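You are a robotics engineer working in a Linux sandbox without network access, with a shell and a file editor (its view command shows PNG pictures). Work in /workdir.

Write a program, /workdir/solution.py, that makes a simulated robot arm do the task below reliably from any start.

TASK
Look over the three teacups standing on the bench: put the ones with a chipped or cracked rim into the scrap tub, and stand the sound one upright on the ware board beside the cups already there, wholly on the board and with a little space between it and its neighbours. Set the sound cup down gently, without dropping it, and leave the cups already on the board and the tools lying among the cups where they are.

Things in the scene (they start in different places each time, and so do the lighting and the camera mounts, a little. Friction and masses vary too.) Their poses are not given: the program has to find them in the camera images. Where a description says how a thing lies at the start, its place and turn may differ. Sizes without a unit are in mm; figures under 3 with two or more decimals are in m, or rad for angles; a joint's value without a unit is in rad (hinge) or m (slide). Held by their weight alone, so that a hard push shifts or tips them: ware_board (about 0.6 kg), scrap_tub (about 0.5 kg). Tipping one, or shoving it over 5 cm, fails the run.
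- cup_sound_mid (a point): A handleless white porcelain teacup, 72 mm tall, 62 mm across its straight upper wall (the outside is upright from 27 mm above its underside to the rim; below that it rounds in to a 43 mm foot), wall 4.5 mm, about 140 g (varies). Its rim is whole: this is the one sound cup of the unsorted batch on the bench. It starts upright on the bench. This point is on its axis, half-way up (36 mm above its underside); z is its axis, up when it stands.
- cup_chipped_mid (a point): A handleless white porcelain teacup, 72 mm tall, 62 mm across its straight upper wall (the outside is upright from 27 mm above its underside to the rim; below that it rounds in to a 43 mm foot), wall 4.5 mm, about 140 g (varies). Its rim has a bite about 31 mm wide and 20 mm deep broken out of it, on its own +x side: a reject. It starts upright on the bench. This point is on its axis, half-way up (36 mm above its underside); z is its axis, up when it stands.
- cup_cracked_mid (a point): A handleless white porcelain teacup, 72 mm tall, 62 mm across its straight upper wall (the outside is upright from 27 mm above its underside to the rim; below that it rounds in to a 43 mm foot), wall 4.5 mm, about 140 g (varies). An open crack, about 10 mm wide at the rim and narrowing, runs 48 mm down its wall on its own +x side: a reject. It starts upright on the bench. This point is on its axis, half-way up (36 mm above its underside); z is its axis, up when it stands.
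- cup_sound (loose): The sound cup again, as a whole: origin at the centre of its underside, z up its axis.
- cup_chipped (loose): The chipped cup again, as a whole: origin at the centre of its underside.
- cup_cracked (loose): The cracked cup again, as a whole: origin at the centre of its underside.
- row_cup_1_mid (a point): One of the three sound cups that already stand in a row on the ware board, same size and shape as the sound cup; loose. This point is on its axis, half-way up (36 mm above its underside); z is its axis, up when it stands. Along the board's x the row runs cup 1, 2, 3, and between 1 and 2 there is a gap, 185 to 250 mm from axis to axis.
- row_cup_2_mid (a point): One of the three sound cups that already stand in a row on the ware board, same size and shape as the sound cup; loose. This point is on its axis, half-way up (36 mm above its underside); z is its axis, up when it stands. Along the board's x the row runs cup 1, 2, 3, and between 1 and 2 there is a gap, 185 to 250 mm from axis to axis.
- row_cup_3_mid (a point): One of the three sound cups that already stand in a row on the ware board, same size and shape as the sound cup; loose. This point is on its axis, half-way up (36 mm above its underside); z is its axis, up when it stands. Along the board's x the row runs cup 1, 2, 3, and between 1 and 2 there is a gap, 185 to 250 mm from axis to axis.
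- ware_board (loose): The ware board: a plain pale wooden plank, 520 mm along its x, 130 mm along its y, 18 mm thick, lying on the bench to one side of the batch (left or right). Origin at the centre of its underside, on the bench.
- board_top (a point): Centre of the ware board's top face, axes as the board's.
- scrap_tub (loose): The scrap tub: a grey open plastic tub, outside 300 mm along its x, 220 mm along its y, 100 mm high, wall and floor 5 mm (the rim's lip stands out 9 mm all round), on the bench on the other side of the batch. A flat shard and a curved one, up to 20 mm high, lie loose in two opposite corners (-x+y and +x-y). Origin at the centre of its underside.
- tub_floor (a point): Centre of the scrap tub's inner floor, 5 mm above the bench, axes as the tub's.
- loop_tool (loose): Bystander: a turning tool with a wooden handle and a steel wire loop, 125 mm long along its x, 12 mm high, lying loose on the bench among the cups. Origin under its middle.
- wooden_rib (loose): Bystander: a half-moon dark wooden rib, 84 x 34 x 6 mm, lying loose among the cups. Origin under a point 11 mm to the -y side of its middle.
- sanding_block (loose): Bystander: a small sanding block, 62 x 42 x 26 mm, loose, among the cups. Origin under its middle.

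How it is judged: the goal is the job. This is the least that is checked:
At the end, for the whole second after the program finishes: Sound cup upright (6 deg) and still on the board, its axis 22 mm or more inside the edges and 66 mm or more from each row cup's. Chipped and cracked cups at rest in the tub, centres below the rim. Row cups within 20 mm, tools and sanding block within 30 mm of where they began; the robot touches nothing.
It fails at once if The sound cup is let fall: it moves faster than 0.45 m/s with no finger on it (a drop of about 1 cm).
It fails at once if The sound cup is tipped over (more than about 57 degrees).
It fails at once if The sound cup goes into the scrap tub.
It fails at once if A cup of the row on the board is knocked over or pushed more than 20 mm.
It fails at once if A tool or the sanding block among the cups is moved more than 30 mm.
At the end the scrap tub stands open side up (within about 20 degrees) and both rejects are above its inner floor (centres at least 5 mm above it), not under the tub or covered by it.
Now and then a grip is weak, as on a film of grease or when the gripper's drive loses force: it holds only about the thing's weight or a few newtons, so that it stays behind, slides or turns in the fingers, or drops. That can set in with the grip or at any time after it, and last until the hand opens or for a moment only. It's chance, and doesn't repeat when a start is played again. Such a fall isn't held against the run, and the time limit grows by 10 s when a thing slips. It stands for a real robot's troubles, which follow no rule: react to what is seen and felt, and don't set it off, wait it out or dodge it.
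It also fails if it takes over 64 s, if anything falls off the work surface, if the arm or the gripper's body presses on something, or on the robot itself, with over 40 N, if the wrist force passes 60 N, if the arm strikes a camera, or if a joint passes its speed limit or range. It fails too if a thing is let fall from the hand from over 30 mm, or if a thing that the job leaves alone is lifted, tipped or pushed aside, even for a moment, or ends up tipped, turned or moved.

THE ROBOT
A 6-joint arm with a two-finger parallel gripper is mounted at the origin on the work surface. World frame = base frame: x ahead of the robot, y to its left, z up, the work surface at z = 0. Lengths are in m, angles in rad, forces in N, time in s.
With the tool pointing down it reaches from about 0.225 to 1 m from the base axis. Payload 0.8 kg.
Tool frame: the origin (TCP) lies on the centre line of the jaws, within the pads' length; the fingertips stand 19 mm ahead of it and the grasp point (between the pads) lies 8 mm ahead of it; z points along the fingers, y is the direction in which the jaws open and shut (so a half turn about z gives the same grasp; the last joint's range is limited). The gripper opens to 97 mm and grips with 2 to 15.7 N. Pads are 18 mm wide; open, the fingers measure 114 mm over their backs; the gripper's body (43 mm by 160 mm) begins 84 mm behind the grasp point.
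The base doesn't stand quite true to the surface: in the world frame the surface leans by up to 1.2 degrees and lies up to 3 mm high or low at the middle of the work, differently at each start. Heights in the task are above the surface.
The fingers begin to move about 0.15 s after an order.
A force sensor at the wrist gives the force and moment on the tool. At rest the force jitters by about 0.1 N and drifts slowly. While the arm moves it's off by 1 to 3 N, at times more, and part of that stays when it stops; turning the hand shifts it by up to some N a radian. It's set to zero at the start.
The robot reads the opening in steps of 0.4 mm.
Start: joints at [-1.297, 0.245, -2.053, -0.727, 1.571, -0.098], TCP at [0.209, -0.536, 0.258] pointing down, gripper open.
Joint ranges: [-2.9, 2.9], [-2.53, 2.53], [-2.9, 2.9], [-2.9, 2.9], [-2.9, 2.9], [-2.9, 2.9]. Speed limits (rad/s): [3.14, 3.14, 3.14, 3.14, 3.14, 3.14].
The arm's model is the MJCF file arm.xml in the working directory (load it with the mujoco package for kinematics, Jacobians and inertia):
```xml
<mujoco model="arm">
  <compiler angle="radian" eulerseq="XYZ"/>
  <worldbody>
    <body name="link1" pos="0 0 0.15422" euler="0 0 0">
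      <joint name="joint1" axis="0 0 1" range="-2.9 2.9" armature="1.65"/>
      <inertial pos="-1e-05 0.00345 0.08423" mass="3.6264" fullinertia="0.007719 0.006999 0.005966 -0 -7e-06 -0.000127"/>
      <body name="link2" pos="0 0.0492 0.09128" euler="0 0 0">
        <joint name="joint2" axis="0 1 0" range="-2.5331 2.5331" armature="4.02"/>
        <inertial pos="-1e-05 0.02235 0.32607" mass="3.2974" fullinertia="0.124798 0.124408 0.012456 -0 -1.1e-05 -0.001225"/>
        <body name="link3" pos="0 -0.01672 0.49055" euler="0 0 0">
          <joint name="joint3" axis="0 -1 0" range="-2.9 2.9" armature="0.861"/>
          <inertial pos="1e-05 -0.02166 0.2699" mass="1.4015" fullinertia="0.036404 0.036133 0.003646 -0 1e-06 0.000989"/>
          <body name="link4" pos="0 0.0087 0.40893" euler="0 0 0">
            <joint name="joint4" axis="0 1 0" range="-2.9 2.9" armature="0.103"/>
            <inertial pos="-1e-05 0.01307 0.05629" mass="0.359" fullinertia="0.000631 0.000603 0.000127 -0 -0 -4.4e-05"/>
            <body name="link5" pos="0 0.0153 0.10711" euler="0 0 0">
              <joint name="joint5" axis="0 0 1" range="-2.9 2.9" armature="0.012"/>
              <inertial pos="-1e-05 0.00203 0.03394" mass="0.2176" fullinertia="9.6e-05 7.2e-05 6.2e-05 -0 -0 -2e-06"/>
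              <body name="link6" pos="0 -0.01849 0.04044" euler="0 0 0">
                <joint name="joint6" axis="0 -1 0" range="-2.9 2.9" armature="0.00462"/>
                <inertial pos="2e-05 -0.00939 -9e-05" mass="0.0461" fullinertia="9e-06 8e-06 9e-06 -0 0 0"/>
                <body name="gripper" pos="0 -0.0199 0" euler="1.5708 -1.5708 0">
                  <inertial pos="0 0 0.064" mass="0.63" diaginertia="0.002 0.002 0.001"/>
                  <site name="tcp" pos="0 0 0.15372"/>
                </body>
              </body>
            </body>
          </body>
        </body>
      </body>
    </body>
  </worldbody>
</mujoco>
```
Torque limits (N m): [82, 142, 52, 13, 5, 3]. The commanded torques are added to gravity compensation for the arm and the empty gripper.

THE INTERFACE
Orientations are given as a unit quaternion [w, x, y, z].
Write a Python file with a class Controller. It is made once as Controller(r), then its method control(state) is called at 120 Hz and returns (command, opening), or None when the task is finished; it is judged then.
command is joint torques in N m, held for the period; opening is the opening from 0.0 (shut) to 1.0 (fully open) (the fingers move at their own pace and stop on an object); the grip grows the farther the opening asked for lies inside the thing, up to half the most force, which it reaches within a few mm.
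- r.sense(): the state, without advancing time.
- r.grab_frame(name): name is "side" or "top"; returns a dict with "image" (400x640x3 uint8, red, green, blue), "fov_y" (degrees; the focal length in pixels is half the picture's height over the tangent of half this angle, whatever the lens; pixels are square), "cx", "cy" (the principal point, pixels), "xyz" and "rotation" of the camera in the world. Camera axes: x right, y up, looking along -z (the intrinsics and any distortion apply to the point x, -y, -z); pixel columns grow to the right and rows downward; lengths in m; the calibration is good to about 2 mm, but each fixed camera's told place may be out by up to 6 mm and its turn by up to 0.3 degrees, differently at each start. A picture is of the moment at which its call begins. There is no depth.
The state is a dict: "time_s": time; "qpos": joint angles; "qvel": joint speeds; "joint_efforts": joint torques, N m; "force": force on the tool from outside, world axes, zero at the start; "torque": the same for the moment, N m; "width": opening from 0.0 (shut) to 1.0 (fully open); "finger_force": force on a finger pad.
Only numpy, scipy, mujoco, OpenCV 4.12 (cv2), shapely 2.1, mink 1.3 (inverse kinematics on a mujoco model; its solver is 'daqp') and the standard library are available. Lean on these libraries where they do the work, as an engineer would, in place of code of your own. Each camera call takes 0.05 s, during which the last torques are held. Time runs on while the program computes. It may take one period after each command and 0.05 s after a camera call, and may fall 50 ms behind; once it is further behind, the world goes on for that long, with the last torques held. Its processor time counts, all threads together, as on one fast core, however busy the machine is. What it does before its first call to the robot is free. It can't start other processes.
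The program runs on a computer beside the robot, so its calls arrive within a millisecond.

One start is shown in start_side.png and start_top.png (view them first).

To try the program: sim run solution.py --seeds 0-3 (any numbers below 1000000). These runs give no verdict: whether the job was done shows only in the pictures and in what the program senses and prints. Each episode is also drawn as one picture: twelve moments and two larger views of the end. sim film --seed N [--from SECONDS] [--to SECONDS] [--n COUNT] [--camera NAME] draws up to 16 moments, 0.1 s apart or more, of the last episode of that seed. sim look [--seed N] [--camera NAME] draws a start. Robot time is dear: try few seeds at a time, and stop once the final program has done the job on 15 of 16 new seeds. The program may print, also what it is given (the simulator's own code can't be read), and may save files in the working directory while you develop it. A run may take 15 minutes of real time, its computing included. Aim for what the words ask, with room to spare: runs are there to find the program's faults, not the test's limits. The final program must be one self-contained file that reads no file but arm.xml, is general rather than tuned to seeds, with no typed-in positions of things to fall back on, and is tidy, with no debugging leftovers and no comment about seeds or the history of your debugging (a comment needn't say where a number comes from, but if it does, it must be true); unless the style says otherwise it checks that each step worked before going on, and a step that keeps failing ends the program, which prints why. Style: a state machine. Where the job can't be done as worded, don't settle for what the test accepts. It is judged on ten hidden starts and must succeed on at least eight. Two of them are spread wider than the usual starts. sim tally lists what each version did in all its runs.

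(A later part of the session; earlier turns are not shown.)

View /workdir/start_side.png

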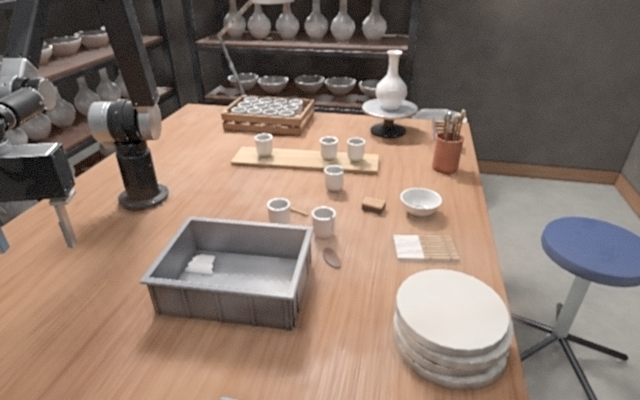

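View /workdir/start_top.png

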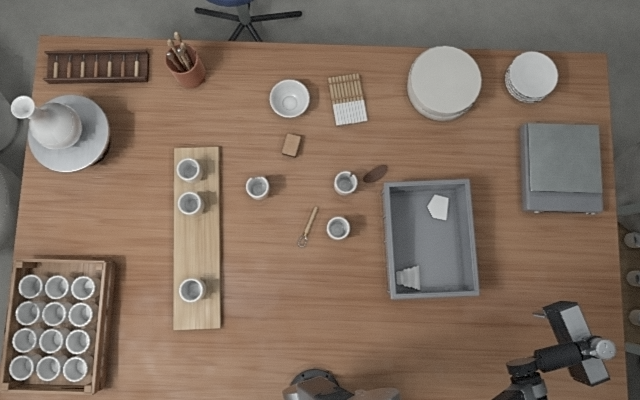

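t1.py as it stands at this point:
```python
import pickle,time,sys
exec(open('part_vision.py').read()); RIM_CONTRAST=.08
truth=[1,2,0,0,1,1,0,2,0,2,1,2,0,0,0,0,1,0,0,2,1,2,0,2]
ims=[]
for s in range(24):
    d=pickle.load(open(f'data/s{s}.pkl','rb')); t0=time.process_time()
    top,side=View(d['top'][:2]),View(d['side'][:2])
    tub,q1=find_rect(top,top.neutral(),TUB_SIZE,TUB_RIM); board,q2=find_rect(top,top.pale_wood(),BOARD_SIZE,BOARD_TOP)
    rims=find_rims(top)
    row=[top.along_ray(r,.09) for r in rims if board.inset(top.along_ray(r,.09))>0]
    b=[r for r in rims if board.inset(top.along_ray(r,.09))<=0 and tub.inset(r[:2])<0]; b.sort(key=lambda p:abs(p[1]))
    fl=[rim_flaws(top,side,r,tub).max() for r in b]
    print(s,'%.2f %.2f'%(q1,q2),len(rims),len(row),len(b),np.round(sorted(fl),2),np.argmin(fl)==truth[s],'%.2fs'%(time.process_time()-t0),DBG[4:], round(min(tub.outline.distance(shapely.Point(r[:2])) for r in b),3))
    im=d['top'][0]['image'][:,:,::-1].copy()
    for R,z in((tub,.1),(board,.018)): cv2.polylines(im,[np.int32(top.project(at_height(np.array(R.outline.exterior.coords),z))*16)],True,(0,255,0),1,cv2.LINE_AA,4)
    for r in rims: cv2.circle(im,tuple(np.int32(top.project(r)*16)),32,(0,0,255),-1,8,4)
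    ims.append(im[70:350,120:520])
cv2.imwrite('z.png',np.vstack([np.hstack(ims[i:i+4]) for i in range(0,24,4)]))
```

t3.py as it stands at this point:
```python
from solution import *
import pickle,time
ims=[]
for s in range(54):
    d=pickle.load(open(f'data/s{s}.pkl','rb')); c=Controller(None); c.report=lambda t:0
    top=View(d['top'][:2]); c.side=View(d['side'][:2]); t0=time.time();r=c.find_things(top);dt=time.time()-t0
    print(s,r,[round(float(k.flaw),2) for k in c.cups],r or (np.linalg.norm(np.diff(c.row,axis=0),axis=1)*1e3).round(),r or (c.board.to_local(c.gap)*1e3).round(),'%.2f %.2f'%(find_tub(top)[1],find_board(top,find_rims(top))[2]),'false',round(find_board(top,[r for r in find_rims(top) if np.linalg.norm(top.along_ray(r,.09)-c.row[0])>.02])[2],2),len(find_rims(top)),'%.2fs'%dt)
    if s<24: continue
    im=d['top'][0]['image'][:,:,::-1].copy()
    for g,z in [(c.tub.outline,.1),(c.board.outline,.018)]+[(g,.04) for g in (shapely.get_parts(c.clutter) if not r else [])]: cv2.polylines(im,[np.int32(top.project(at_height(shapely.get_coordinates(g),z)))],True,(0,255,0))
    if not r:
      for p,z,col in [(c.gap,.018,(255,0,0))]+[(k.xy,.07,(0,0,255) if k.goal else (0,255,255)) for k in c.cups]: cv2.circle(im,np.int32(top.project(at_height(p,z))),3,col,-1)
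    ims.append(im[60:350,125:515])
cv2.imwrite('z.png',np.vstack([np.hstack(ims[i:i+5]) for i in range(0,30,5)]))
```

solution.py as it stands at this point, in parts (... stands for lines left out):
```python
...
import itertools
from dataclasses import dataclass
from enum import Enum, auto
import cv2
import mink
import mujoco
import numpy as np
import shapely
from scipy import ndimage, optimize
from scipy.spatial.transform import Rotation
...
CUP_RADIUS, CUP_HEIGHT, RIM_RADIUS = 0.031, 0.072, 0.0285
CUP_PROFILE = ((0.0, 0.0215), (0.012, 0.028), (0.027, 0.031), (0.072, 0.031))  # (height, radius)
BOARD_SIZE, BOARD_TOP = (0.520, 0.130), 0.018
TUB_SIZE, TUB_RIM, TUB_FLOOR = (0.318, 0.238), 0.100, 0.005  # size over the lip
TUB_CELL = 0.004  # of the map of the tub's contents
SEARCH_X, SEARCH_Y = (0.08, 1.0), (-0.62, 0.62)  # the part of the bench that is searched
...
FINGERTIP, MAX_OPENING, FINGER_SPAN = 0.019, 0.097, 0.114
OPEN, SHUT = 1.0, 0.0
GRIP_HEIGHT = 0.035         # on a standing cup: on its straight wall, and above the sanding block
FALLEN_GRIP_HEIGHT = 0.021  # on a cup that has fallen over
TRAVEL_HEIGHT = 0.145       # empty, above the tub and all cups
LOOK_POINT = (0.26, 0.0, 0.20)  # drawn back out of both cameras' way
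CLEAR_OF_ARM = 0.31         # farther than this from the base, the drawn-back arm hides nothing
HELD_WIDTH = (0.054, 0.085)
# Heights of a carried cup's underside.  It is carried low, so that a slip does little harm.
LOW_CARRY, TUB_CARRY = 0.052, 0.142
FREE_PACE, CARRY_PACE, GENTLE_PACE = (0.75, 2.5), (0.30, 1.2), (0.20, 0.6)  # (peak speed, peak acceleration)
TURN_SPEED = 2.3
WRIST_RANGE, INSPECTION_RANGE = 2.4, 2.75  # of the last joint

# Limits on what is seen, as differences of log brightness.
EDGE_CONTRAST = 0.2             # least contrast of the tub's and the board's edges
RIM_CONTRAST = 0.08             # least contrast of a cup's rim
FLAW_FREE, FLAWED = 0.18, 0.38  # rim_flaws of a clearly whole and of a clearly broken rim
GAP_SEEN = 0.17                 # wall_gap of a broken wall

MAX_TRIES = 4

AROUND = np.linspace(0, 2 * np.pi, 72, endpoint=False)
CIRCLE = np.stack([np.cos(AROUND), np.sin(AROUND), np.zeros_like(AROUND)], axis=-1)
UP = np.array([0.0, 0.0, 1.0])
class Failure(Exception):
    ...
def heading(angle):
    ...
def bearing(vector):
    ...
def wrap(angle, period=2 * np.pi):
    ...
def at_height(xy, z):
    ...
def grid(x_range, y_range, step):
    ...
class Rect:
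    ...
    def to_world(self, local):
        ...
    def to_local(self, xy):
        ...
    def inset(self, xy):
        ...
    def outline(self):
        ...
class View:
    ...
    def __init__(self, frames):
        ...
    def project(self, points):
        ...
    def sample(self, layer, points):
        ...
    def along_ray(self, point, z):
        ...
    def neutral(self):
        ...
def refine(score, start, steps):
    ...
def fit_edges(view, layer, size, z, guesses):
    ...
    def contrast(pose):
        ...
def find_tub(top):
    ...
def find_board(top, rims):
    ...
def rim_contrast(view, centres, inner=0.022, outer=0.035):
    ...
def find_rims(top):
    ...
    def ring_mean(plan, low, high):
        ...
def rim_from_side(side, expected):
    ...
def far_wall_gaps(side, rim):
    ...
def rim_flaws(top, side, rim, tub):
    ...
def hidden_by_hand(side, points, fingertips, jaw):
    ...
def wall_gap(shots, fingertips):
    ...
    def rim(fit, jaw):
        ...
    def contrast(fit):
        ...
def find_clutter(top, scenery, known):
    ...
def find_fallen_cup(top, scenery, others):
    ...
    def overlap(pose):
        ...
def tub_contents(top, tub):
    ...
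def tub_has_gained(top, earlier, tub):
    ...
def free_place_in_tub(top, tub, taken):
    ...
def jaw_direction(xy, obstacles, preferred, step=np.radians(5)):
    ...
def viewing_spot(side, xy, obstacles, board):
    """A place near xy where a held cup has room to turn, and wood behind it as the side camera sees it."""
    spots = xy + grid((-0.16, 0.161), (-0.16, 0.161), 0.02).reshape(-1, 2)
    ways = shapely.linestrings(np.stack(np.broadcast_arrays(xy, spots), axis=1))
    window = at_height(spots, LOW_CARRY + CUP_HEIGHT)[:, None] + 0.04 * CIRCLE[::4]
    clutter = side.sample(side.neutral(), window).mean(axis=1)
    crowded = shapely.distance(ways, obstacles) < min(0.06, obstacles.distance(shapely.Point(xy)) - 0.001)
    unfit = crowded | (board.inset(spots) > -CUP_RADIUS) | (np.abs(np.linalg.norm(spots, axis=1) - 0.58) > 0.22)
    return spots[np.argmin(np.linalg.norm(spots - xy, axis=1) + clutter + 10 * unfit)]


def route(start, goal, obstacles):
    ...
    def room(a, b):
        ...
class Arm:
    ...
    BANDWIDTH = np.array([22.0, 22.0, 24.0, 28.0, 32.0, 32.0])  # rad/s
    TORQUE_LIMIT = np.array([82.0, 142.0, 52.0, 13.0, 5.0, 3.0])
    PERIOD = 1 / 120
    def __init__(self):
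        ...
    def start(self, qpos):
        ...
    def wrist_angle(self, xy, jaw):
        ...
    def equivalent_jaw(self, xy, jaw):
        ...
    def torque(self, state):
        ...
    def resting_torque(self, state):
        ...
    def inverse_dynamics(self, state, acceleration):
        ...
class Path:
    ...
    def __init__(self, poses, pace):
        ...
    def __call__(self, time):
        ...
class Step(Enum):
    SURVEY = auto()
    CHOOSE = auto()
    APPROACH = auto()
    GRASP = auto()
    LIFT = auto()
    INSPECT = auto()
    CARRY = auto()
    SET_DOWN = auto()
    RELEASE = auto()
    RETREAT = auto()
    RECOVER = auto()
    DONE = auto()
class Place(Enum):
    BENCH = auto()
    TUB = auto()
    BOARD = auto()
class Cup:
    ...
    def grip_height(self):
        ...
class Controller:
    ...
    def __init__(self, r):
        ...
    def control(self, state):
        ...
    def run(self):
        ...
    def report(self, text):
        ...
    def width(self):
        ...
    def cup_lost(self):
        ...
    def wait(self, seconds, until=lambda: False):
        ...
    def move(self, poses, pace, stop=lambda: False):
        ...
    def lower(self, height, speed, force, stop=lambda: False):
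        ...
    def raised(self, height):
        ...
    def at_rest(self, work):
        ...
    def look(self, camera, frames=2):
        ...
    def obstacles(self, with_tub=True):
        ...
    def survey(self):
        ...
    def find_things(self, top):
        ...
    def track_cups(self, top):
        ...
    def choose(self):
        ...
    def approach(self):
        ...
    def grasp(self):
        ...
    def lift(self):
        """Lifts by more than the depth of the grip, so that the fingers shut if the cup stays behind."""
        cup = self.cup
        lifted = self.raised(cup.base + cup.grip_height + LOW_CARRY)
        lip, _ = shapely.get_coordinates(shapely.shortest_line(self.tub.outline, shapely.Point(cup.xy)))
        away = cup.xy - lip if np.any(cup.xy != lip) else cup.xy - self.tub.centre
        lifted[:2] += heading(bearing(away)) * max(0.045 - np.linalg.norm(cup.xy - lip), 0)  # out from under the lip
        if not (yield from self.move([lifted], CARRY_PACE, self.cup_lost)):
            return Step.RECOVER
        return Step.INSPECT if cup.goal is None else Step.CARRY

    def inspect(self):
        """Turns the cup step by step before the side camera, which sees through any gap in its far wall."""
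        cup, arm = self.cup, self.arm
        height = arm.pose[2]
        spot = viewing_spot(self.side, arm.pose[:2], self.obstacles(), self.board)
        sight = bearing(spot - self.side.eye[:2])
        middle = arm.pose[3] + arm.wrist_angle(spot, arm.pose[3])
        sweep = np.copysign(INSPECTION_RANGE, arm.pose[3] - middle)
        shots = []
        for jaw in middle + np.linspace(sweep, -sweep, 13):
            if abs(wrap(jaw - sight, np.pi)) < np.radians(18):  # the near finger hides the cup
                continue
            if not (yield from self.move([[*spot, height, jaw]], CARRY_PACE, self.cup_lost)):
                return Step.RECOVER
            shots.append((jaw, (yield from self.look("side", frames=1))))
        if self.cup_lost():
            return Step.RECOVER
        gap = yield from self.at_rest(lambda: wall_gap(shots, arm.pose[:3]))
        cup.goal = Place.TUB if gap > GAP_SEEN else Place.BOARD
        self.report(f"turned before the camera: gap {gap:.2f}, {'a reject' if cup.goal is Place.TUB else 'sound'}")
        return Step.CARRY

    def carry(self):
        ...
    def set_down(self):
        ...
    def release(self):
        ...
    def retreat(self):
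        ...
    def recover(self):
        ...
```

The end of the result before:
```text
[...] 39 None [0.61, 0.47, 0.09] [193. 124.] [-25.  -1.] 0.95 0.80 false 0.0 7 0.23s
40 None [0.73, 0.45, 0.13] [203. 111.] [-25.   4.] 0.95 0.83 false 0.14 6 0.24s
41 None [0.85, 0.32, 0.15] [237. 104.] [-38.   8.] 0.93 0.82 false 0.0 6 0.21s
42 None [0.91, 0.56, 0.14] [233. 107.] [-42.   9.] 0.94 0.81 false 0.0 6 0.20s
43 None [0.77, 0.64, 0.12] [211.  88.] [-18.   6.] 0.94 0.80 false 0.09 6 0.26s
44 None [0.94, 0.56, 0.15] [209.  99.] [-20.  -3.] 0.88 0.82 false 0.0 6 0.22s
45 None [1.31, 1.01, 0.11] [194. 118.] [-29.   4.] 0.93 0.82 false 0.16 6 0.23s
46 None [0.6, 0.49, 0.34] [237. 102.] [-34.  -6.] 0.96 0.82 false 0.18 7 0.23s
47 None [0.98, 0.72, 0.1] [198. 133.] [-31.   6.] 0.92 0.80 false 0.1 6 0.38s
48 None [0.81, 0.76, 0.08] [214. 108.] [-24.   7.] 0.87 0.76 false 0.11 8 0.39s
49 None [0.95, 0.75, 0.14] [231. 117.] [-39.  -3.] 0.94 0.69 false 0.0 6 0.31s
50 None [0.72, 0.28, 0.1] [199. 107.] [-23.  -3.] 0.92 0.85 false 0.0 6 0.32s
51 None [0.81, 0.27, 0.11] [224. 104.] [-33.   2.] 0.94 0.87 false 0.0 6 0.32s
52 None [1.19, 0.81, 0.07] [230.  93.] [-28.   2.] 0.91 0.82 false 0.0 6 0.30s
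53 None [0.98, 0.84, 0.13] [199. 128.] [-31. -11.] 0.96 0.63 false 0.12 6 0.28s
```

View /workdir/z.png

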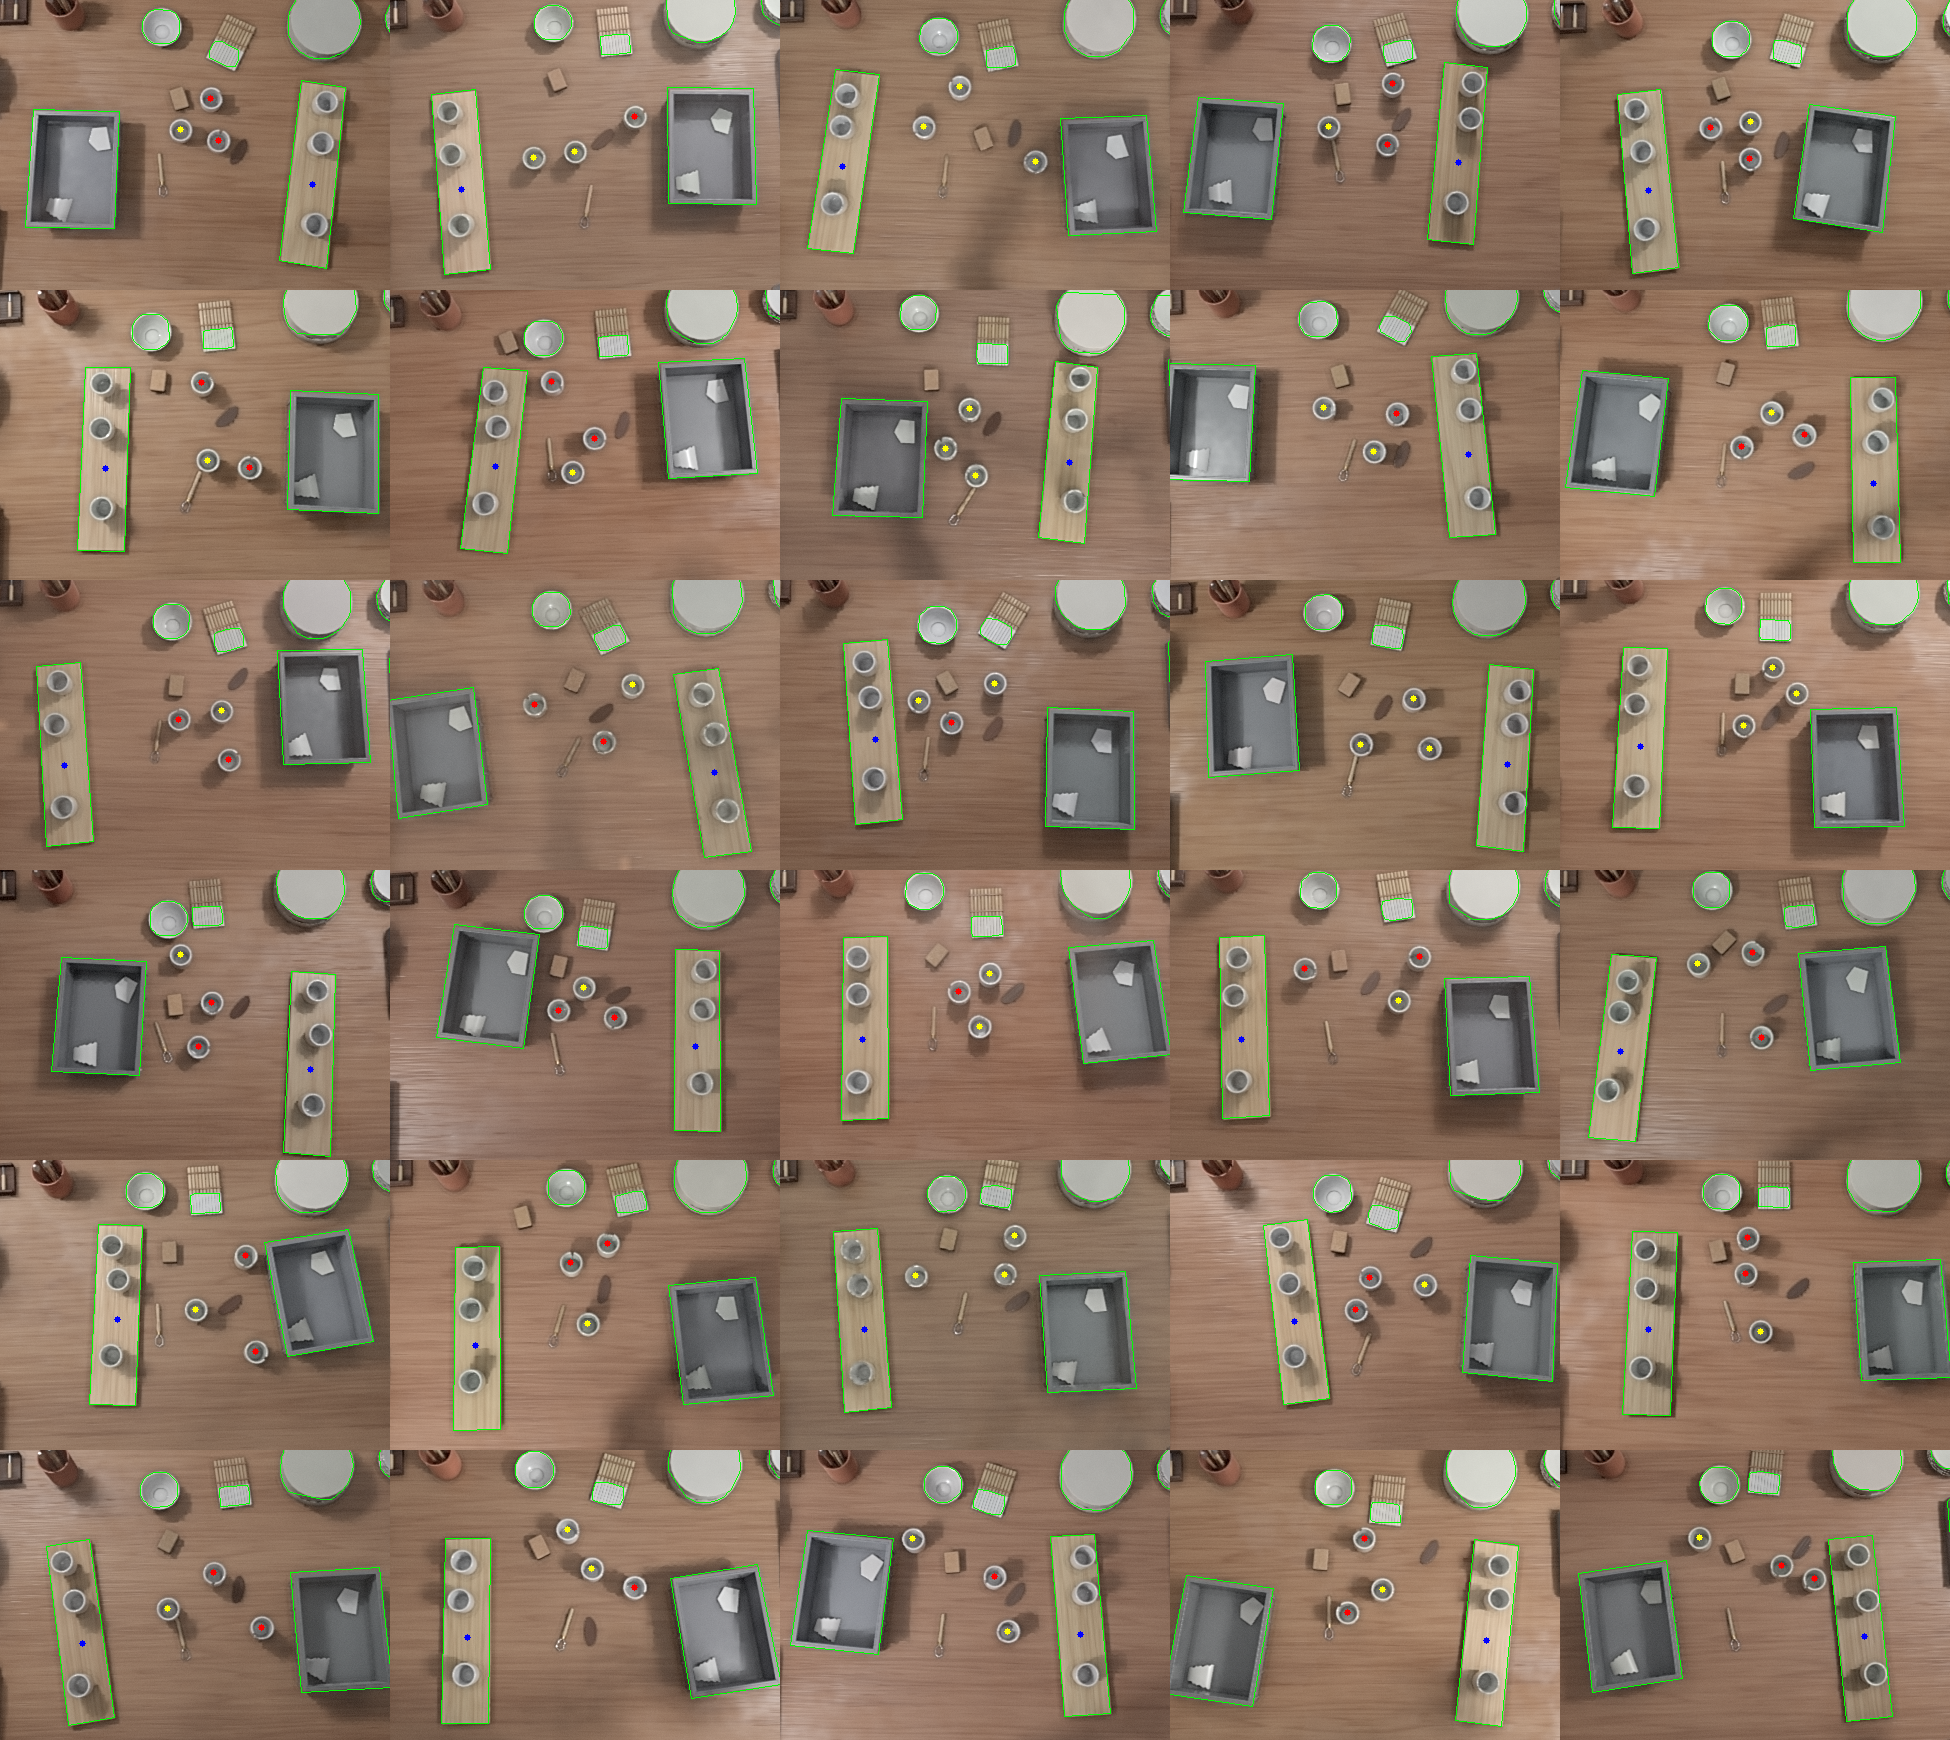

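```bash
cd /workdir; python - <<'E'
s=open('part_rest.py').read()
s=s.replace("""    unfit = crowded | (board""","""    crowded |= shapely.distance(shapely.points(spots), obstacles) < 0.06
    unfit = crowded | (board""")
s=s.replace("""        shots = []
        for jaw in middle""","""        shots = []
        if not (yield from self.move([[*spot, height, arm.pose[3]]], CARRY_PACE, self.cup_lost)):
            return Step.RECOVER
        for jaw in middle""")
s=s.replace("max(0.045 - np.linalg.norm(cup.xy - lip), 0)  # out from under the lip","max(0.055 - np.linalg.norm(cup.xy - lip), 0)  # clear of the tub's lip")
open('part_rest.py','w').write(s)
v=open('part_vision.py').read().replace("EDGE_CONTRAST = 0.2 ","EDGE_CONTRAST = 0.3 ").replace("RIM_CONTRAST = 0.08","RIM_CONTRAST = 0.06");open('part_vision.py','w').write(v)
E
cat part_vision.py part_rest.py > solution.py; python t3.py | awk '{print $2}' | sort | uniq -c; python - <<'E'
import solution as S,pickle,numpy as np
for th in (.06,.1,.13,.16):
    S.RIM_CONTRAST=th
    n=[len(S.find_rims(S.View(pickle.load(open(f'data/s{s}.pkl','rb'))['top'][:2]))) for s in range(54)]; print(th,min(n),max(n))
E
awk 'length>120{print FILENAME":"FNR}' solution.py; sed -n '1,60p;/^class Step/,$p' solution.py
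```

```text
     54 None
0.06 6 8
0.1 6 7
0.13 6 6
0.16 5 6
"""Sort three teacups: the chipped and the cracked one into the scrap tub, the sound one onto the ware board.

The Controller is a state machine.  One round per cup:

    SURVEY -> CHOOSE -> APPROACH -> GRASP -> LIFT -> [INSPECT] -> CARRY -> SET_DOWN -> RELEASE -> RETREAT

Each SURVEY checks the outcome of the round before it.  A cup that slips from the fingers leads to
RECOVER, and is then looked for and picked up again.  Units are m, rad, N and s.
"""
import itertools
from dataclasses import dataclass
from enum import Enum, auto

import cv2
import mink
import mujoco
import numpy as np
import shapely
from scipy import ndimage, optimize
from scipy.spatial.transform import Rotation

# The things on the bench.
CUP_RADIUS, CUP_HEIGHT, RIM_RADIUS = 0.031, 0.072, 0.0285
CUP_PROFILE = ((0.0, 0.0215), (0.012, 0.028), (0.027, 0.031), (0.072, 0.031))  # (height, radius)
BOARD_SIZE, BOARD_TOP = (0.520, 0.130), 0.018
TUB_SIZE, TUB_RIM, TUB_FLOOR = (0.318, 0.238), 0.100, 0.005  # size over the lip
TUB_CELL = 0.004  # of the map of the tub's contents
SEARCH_X, SEARCH_Y = (0.08, 1.0), (-0.62, 0.62)  # the part of the bench that is searched

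# The hand.  Heights of the hand are those of its fingertips.
FINGERTIP, MAX_OPENING, FINGER_SPAN = 0.019, 0.097, 0.114
OPEN, SHUT = 1.0, 0.0
GRIP_HEIGHT = 0.035         # on a standing cup: on its straight wall, and above the sanding block
FALLEN_GRIP_HEIGHT = 0.021  # on a cup that has fallen over
TRAVEL_HEIGHT = 0.145       # empty, above the tub and all cups
LOOK_POINT = (0.26, 0.0, 0.20)  # drawn back out of both cameras' way
CLEAR_OF_ARM = 0.31         # farther than this from the base, the drawn-back arm hides nothing
HELD_WIDTH = (0.054, 0.085)

# Heights of a carried cup's underside.  It is carried low, so that a slip does little harm.
LOW_CARRY, TUB_CARRY = 0.052, 0.142
FREE_PACE, CARRY_PACE, GENTLE_PACE = (0.75, 2.5), (0.30, 1.2), (0.20, 0.6)  # (peak speed, peak acceleration)
TURN_SPEED = 2.3
WRIST_RANGE, INSPECTION_RANGE = 2.4, 2.75  # of the last joint

# Limits on what is seen, as differences of log brightness.
EDGE_CONTRAST = 0.3             # least contrast of the tub's and the board's edges
RIM_CONTRAST = 0.06             # least contrast of a cup's rim
FLAW_FREE, FLAWED = 0.18, 0.38  # rim_flaws of a clearly whole and of a clearly broken rim
GAP_SEEN = 0.17                 # wall_gap of a broken wall

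MAX_TRIES = 4

AROUND = np.linspace(0, 2 * np.pi, 72, endpoint=False)
CIRCLE = np.stack([np.cos(AROUND), np.sin(AROUND), np.zeros_like(AROUND)], axis=-1)
UP = np.array([0.0, 0.0, 1.0])


class Failure(Exception):
    """The job cannot go on; the message says why."""
class Step(Enum):
    SURVEY = auto()
    CHOOSE = auto()
    APPROACH = auto()
    GRASP = auto()
    LIFT = auto()
    INSPECT = auto()
    CARRY = auto()
    SET_DOWN = auto()
    RELEASE = auto()
    RETREAT = auto()
    RECOVER = auto()
    DONE = auto()


class Place(Enum):
    BENCH = auto()
    TUB = auto()
    BOARD = auto()


@dataclass(eq=False)
class Cup:
    """What is known of one cup of the batch."""
    xy: np.ndarray
    flaw: float                 # the strongest evidence of damage at first sight
    flaw_side: float            # its direction from the axis
    goal: Place = None          # None until its rim has been judged
    place: Place = Place.BENCH
    base: float = 0.0           # height of what it stands on
    axis: float = None          # direction of its axis if it has fallen over
    tries: int = 0

    @property
    def grip_height(self):
        return GRIP_HEIGHT if self.axis is None else FALLEN_GRIP_HEIGHT


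class Controller:
    """Each Step is a generator method that yields once per control period and returns the next Step."""

    def __init__(self, r):
        self.robot = r
        self.arm = Arm()
        self.state = None
        self.opening = OPEN
        self.resting = False
        self.tub = self.board = self.row = self.gap = self.scenery = self.clutter = None
        self.top = self.side = None
        self.cups, self.cup = [], None
        self.machine = self.run()

    def control(self, state):
        self.state = state
        if self.arm.pose is None:
            self.arm.start(state["qpos"])
        try:
            next(self.machine)
        except StopIteration:
            return None
        torque = self.arm.resting_torque(self.state) if self.resting else self.arm.torque(self.state)
        return torque, self.opening

    def run(self):
        step = Step.SURVEY
        try:
            while step is not Step.DONE:
                step = yield from getattr(self, step.name.lower())()
            self.report("done: both rejects are in the tub and the sound cup stands on the board")
        except Failure as failure:
            self.report(f"giving up in {step.name}: {failure}")

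    def report(self, text):
        print(f"{self.state['time_s']:5.1f} s  {text}")

    # ---- moving and sensing

    @property
    def width(self):
        return self.state["width"] * MAX_OPENING

    def cup_lost(self):
        return self.width < HELD_WIDTH[0]

    def wait(self, seconds, until=lambda: False):
        end = self.state["time_s"] + seconds
        while self.state["time_s"] < end and not until():
            yield

    def move(self, poses, pace, stop=lambda: False):
        """Goes through the poses, or brakes along the way once stop() holds.  True if it arrived."""
        path = Path([self.arm.pose, *poses], pace)
        clock, rate, braking = 0.0, 1.0, False
        while clock < path.duration and rate > 0:
            braking = braking or stop()
            rate -= braking * Arm.PERIOD / 0.1
            clock += max(rate, 0) * Arm.PERIOD
            self.arm.pose = path(clock)
            yield
        return not braking

    def lower(self, height, speed, force, stop=lambda: False):
        """Goes straight down until the wrist feels a push from below.  True if it did."""
        forces, rate, last_push = [], 0.0, np.inf
        while self.arm.pose[2] > height and not stop():
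            forces.append(self.state["force"][2])
            if len(forces) > 6 and np.mean(forces[-2:]) - np.median(forces[-90:]) > force:
                if last_push - self.arm.pose[2] < 0.002:
                    return True
                last_push, rate = self.arm.pose[2], 0.0  # the sensor errs in motion: stop, and feel again slowly
                yield from self.wait(0.08)
            limit = 0.012 if last_push - self.arm.pose[2] < 0.002 else speed
            rate = min(rate + 0.5 * Arm.PERIOD, limit, np.sqrt(self.arm.pose[2] - height))
            self.arm.pose[2] -= rate * Arm.PERIOD
            yield
        return False

    def raised(self, height):
        return np.array([*self.arm.pose[:2], height, self.arm.pose[3]])

    def at_rest(self, work):
        """Does slow work while the arm rests, since the last torques are held meanwhile."""
        self.resting = True
        yield
        result = work()
        yield
        self.resting = False
        return result

    def look(self, camera, frames=2):
        return (yield from self.at_rest(lambda: View([self.robot.grab_frame(camera) for _ in range(frames)])))

    def obstacles(self, with_tub=True):
        """The outlines of the tall things near the hand's way, but for the cup being handled."""
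        others = [c.xy for c in self.cups if c is not self.cup and c.place is not Place.TUB]
        things = shapely.multipoints([*self.row, *others]).buffer(CUP_RADIUS, quad_segs=4).union(self.clutter)
        return things.union(self.tub.outline) if with_tub else things

    # ---- the steps

    def survey(self):
        """Finds the things at first, and later finds where the cup last handled has ended up."""
        for _ in range(MAX_TRIES):
            top = yield from self.look("top")
            self.side = yield from self.look("side")
            trouble = yield from self.at_rest(lambda: self.track_cups(top) if self.cups else self.find_things(top))
            if trouble is None:
                self.top = top
                return Step.CHOOSE
            yield from self.wait(0.3)
        raise Failure(trouble)

    def find_things(self, top):
        """Finds the tub, the board and the cups, and judges the rims that are plain to see.  Returns any trouble."""
        self.tub, contrast = find_tub(top)
        if contrast < EDGE_CONTRAST:
            return "cannot find the scrap tub"
        rims = [rim for rim in find_rims(top) if self.tub.inset(rim[:2]) < 0][:9]
        self.row, self.board, contrast = find_board(top, rims)
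        if contrast < EDGE_CONTRAST:
            return "cannot find the ware board with its row of cups"
        self.gap = self.row[:2].mean(axis=0)
        across = self.tub.centre - self.board.centre
        batch = [rim for rim in rims
                 if self.board.inset(rim[:2]) < 0 < (rim[:2] - self.board.centre) @ across < across @ across]
        if len(batch) < 3:
            return f"found only {len(batch)} cups between the board and the tub"
        for rim in batch[:3]:
            flaws = rim_flaws(top, self.side, rim, self.tub)
            self.cups.append(Cup(rim[:2], flaws.max(), AROUND[flaws.argmax()]))
        self.cups.sort(key=lambda cup: -cup.flaw)
        self.report("signs of damage: " + ", ".join(f"{c.flaw:.2f} at {c.xy.round(3)}" for c in self.cups))
        if self.cups[2].flaw < FLAW_FREE:  # the light shows a whole rim as whole, so a marked one is damaged
            for cup in self.cups[:2]:
                if cup.flaw > max(FLAWED, 2.5 * self.cups[2].flaw):
                    cup.goal = Place.TUB
        self.scenery = top.neutral()
        for cup in self.cups:
            cv2.circle(self.scenery, top.project(at_height(cup.xy, CUP_HEIGHT / 2)).astype(int), 20, 0, -1)
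        self.clutter = find_clutter(top, self.scenery, self.tub.outline.union(self.board.outline).buffer(0.03))
        return None

    def track_cups(self, top):
        """Updates the places of the batch's cups.  Returns any trouble."""
        cup, standing = self.cup, []
        for rim in find_rims(top):
            if np.linalg.norm(rim[:2]) > CLEAR_OF_ARM and top.sample(self.scenery, rim + 0.015 * CIRCLE).mean() < 0.6:
                on_board = top.along_ray(rim, BOARD_TOP + CUP_HEIGHT)
                standing.append((on_board, BOARD_TOP) if self.board.inset(on_board) > 0 else (rim[:2], 0.0))
        others = [other for other in self.cups if other is not cup and other.place is not Place.TUB]
        for other in others:
            standing.sort(key=lambda found: np.linalg.norm(found[0] - other.xy))
            if standing and np.linalg.norm(standing[0][0] - other.xy) < 0.04:
                other.xy = standing.pop(0)[0]

        if standing:
            cup.xy, cup.base = min(standing, key=lambda found: np.linalg.norm(found[0] - cup.xy))
            in_gap = cup.goal is Place.BOARD and np.linalg.norm(cup.xy - self.gap) < 0.018
            cup.axis, cup.place = None, Place.BOARD if in_gap else Place.BENCH
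        elif self.tub.inset(cup.xy) > -0.08 and tub_has_gained(top, self.top, self.tub):
            cup.place = Place.TUB
            if cup.goal is not Place.TUB:
                return "a cup that may be the sound one has fallen into the tub"
        elif fallen := find_fallen_cup(top, self.scenery, [other.xy for other in others]):
            cup.xy, cup.axis = fallen
            cup.base, cup.place = BOARD_TOP if self.board.inset(cup.xy) > 0 else 0.0, Place.BENCH
        else:
            return "the cup last handled is nowhere to be seen"
        return None

    def choose(self):
        """Picks the next cup: the rejects first, then the doubtful ones, and the sound one last."""
        goals = [cup.goal for cup in self.cups]
        for cup in self.cups:
            if cup.goal is None and Place.BOARD in goals:
                cup.goal = Place.TUB
            elif cup.goal is None and goals.count(Place.TUB) == 2:
                cup.goal = Place.BOARD
        waiting = [cup for cup in self.cups if cup.place is Place.BENCH]
        if not waiting:
            return Step.DONE
        order = {Place.TUB: 0, None: 1, Place.BOARD: 2}
        self.cup = min(waiting, key=lambda c: (order[c.goal], self.tub.outline.distance(shapely.Point(c.xy))
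                                               if c.goal else -c.flaw))
        self.cup.tries += 1
        if self.cup.tries > MAX_TRIES:
            raise Failure(f"the cup at {self.cup.xy.round(3)} could not be moved in {MAX_TRIES} tries")
        if self.cup.axis is not None and self.cup.goal is not Place.TUB:
            raise Failure("a cup that may be the sound one has fallen over")
        yield
        return Step.APPROACH

    def approach(self):
        """Brings the open fingers down on either side of the cup."""
        cup = self.cup
        if cup.axis is not None:  # across a fallen cup, or else from end to end
            jaw = jaw_direction(cup.xy, self.obstacles(), cup.axis + np.pi / 2, step=np.pi / 2)
        elif cup.goal is not Place.BOARD and cup.tries == 1:  # keep the fingers off the flaw, and the flaw in view
            jaw = jaw_direction(cup.xy, self.obstacles(), cup.flaw_side + np.pi / 2)
        else:
            jaw = jaw_direction(cup.xy, self.obstacles(), self.arm.pose[3])
        jaw = self.arm.equivalent_jaw(cup.xy, jaw)
        yield from self.move([[*cup.xy, TRAVEL_HEIGHT, jaw], [*cup.xy, TUB_RIM + 0.012, jaw]], FREE_PACE)
        if (yield from self.lower(cup.base + cup.grip_height, 0.10 if cup.tries == 1 else 0.05, 4.5)):
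            self.report("the fingers met something on the way down")
            return Step.RETREAT
        return Step.GRASP

    def grasp(self):
        """Shuts the fingers and checks that they have stopped at a cup's width."""
        self.opening = SHUT
        yield from self.wait(0.25)
        yield from self.wait(1.5, until=lambda: self.state["finger_force"] > 5 or self.cup_lost())
        yield from self.wait(0.15)
        if not HELD_WIDTH[0] < self.width < HELD_WIDTH[1]:
            self.report(f"no cup in the grip: the opening is {1000 * self.width:.0f} mm")
            return Step.RECOVER
        return Step.LIFT

    def lift(self):
        """Lifts by more than the depth of the grip, so that the fingers shut if the cup stays behind."""
        cup = self.cup
        lifted = self.raised(cup.base + cup.grip_height + LOW_CARRY)
        lip, _ = shapely.get_coordinates(shapely.shortest_line(self.tub.outline, shapely.Point(cup.xy)))
        away = cup.xy - lip if np.any(cup.xy != lip) else cup.xy - self.tub.centre
        lifted[:2] += heading(bearing(away)) * max(0.055 - np.linalg.norm(cup.xy - lip), 0)  # clear of the tub's lip
        if not (yield from self.move([lifted], CARRY_PACE, self.cup_lost)):
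            return Step.RECOVER
        return Step.INSPECT if cup.goal is None else Step.CARRY

    def inspect(self):
        """Turns the cup step by step before the side camera, which sees through any gap in its far wall."""
        cup, arm = self.cup, self.arm
        height = arm.pose[2]
        spot = viewing_spot(self.side, arm.pose[:2], self.obstacles(), self.board)
        sight = bearing(spot - self.side.eye[:2])
        middle = arm.pose[3] + arm.wrist_angle(spot, arm.pose[3])
        sweep = np.copysign(INSPECTION_RANGE, arm.pose[3] - middle)
        shots = []
        if not (yield from self.move([[*spot, height, arm.pose[3]]], CARRY_PACE, self.cup_lost)):
            return Step.RECOVER
        for jaw in middle + np.linspace(sweep, -sweep, 13):
            if abs(wrap(jaw - sight, np.pi)) < np.radians(18):  # the near finger hides the cup
                continue
            if not (yield from self.move([[*spot, height, jaw]], CARRY_PACE, self.cup_lost)):
                return Step.RECOVER
            shots.append((jaw, (yield from self.look("side", frames=1))))
        if self.cup_lost():
            return Step.RECOVER
        gap = yield from self.at_rest(lambda: wall_gap(shots, arm.pose[:3]))
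        cup.goal = Place.TUB if gap > GAP_SEEN else Place.BOARD
        self.report(f"turned before the camera: gap {gap:.2f}, {'a reject' if cup.goal is Place.TUB else 'sound'}")
        return Step.CARRY

    def carry(self):
        """Takes the cup round the others to above its place, rising only to cross the tub's rim."""
        cup, start, jaw = self.cup, self.arm.pose[:2].copy(), self.arm.pose[3]
        low, high = self.arm.pose[2], cup.grip_height + TUB_CARRY
        to_tub = cup.goal is Place.TUB
        if to_tub:
            goal = free_place_in_tub(self.top, self.tub, [c.xy for c in self.cups if c.place is Place.TUB])
            final_jaw = self.arm.equivalent_jaw(goal, self.tub.angle)
        else:
            goal = self.gap
            final_jaw = self.arm.equivalent_jaw(goal, self.board.angle + np.pi / 2)
        line, clearance = yield from self.at_rest(lambda: route(start, goal, self.obstacles(with_tub=not to_tub)))
        along = line.project(shapely.points(line.coords))
        if clearance < CUP_RADIUS + 0.017:
            rise_at = 0.0
        elif to_tub:
            near_tub = line.intersection(self.tub.outline.buffer(CUP_RADIUS + 0.03))
            rise_at = line.project(shapely.points(shapely.get_coordinates(near_tub))).min()
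        else:
            rise_at = np.inf
        stops = [(s, low if s < rise_at else high) for s in along[1:]]
        if np.isfinite(rise_at):
            stops = sorted(stops + [(rise_at, low), (rise_at, high)])
        turn_from = rise_at if to_tub else 0.0
        poses = [[*line.interpolate(s).coords[0], height, np.interp(s, [turn_from, along[-1]], [jaw, final_jaw])]
                 for s, height in stops]
        if not (yield from self.move(poses, CARRY_PACE if to_tub else GENTLE_PACE, self.cup_lost)):
            return Step.RECOVER
        return Step.SET_DOWN

    def set_down(self):
        """Lowers the cup until the wrist feels it land."""
        cup = self.cup
        floor, speed = (TUB_FLOOR, 0.06) if cup.goal is Place.TUB else (BOARD_TOP, 0.025)
        rest = floor + cup.grip_height
        if self.arm.pose[2] > rest + 0.05:
            yield from self.move([self.raised(rest + 0.05)], CARRY_PACE, self.cup_lost)
        touched = yield from self.lower(rest - 0.016, speed, 2.5, self.cup_lost)
        if self.cup_lost():
            return Step.RECOVER
        if touched:
            self.report(f"set down ({cup.goal.name.lower()}), {1000 * (self.arm.pose[2] - rest):+.0f} mm from expected")
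        else:  # well below the surface's level: the cup stands, and has slid up in a weak grip
            self.report(f"set down ({cup.goal.name.lower()}) without feeling it land")
        cup.xy = self.arm.pose[:2].copy()
        return Step.RELEASE

    def release(self):
        self.opening = OPEN
        yield from self.wait(2.0, until=lambda: self.state["width"] > 0.93)
        if self.state["width"] < 0.8:
            raise Failure("the fingers do not open")
        return Step.RETREAT

    def retreat(self):
        """Goes straight up, then back out of the cameras' way."""
        point = np.array(LOOK_POINT)
        jaw = self.arm.equivalent_jaw(point[:2], np.pi / 2)
        yield from self.move([self.raised(max(TRAVEL_HEIGHT, self.arm.pose[2])), [*point, jaw]], FREE_PACE)
        return Step.SURVEY

    def recover(self):
        """Notes where the cup was lost; the next survey finds it."""
        self.report("the cup is not in the hand")
        self.cup.xy = self.arm.pose[:2].copy()
        yield
        return Step.RELEASE
```

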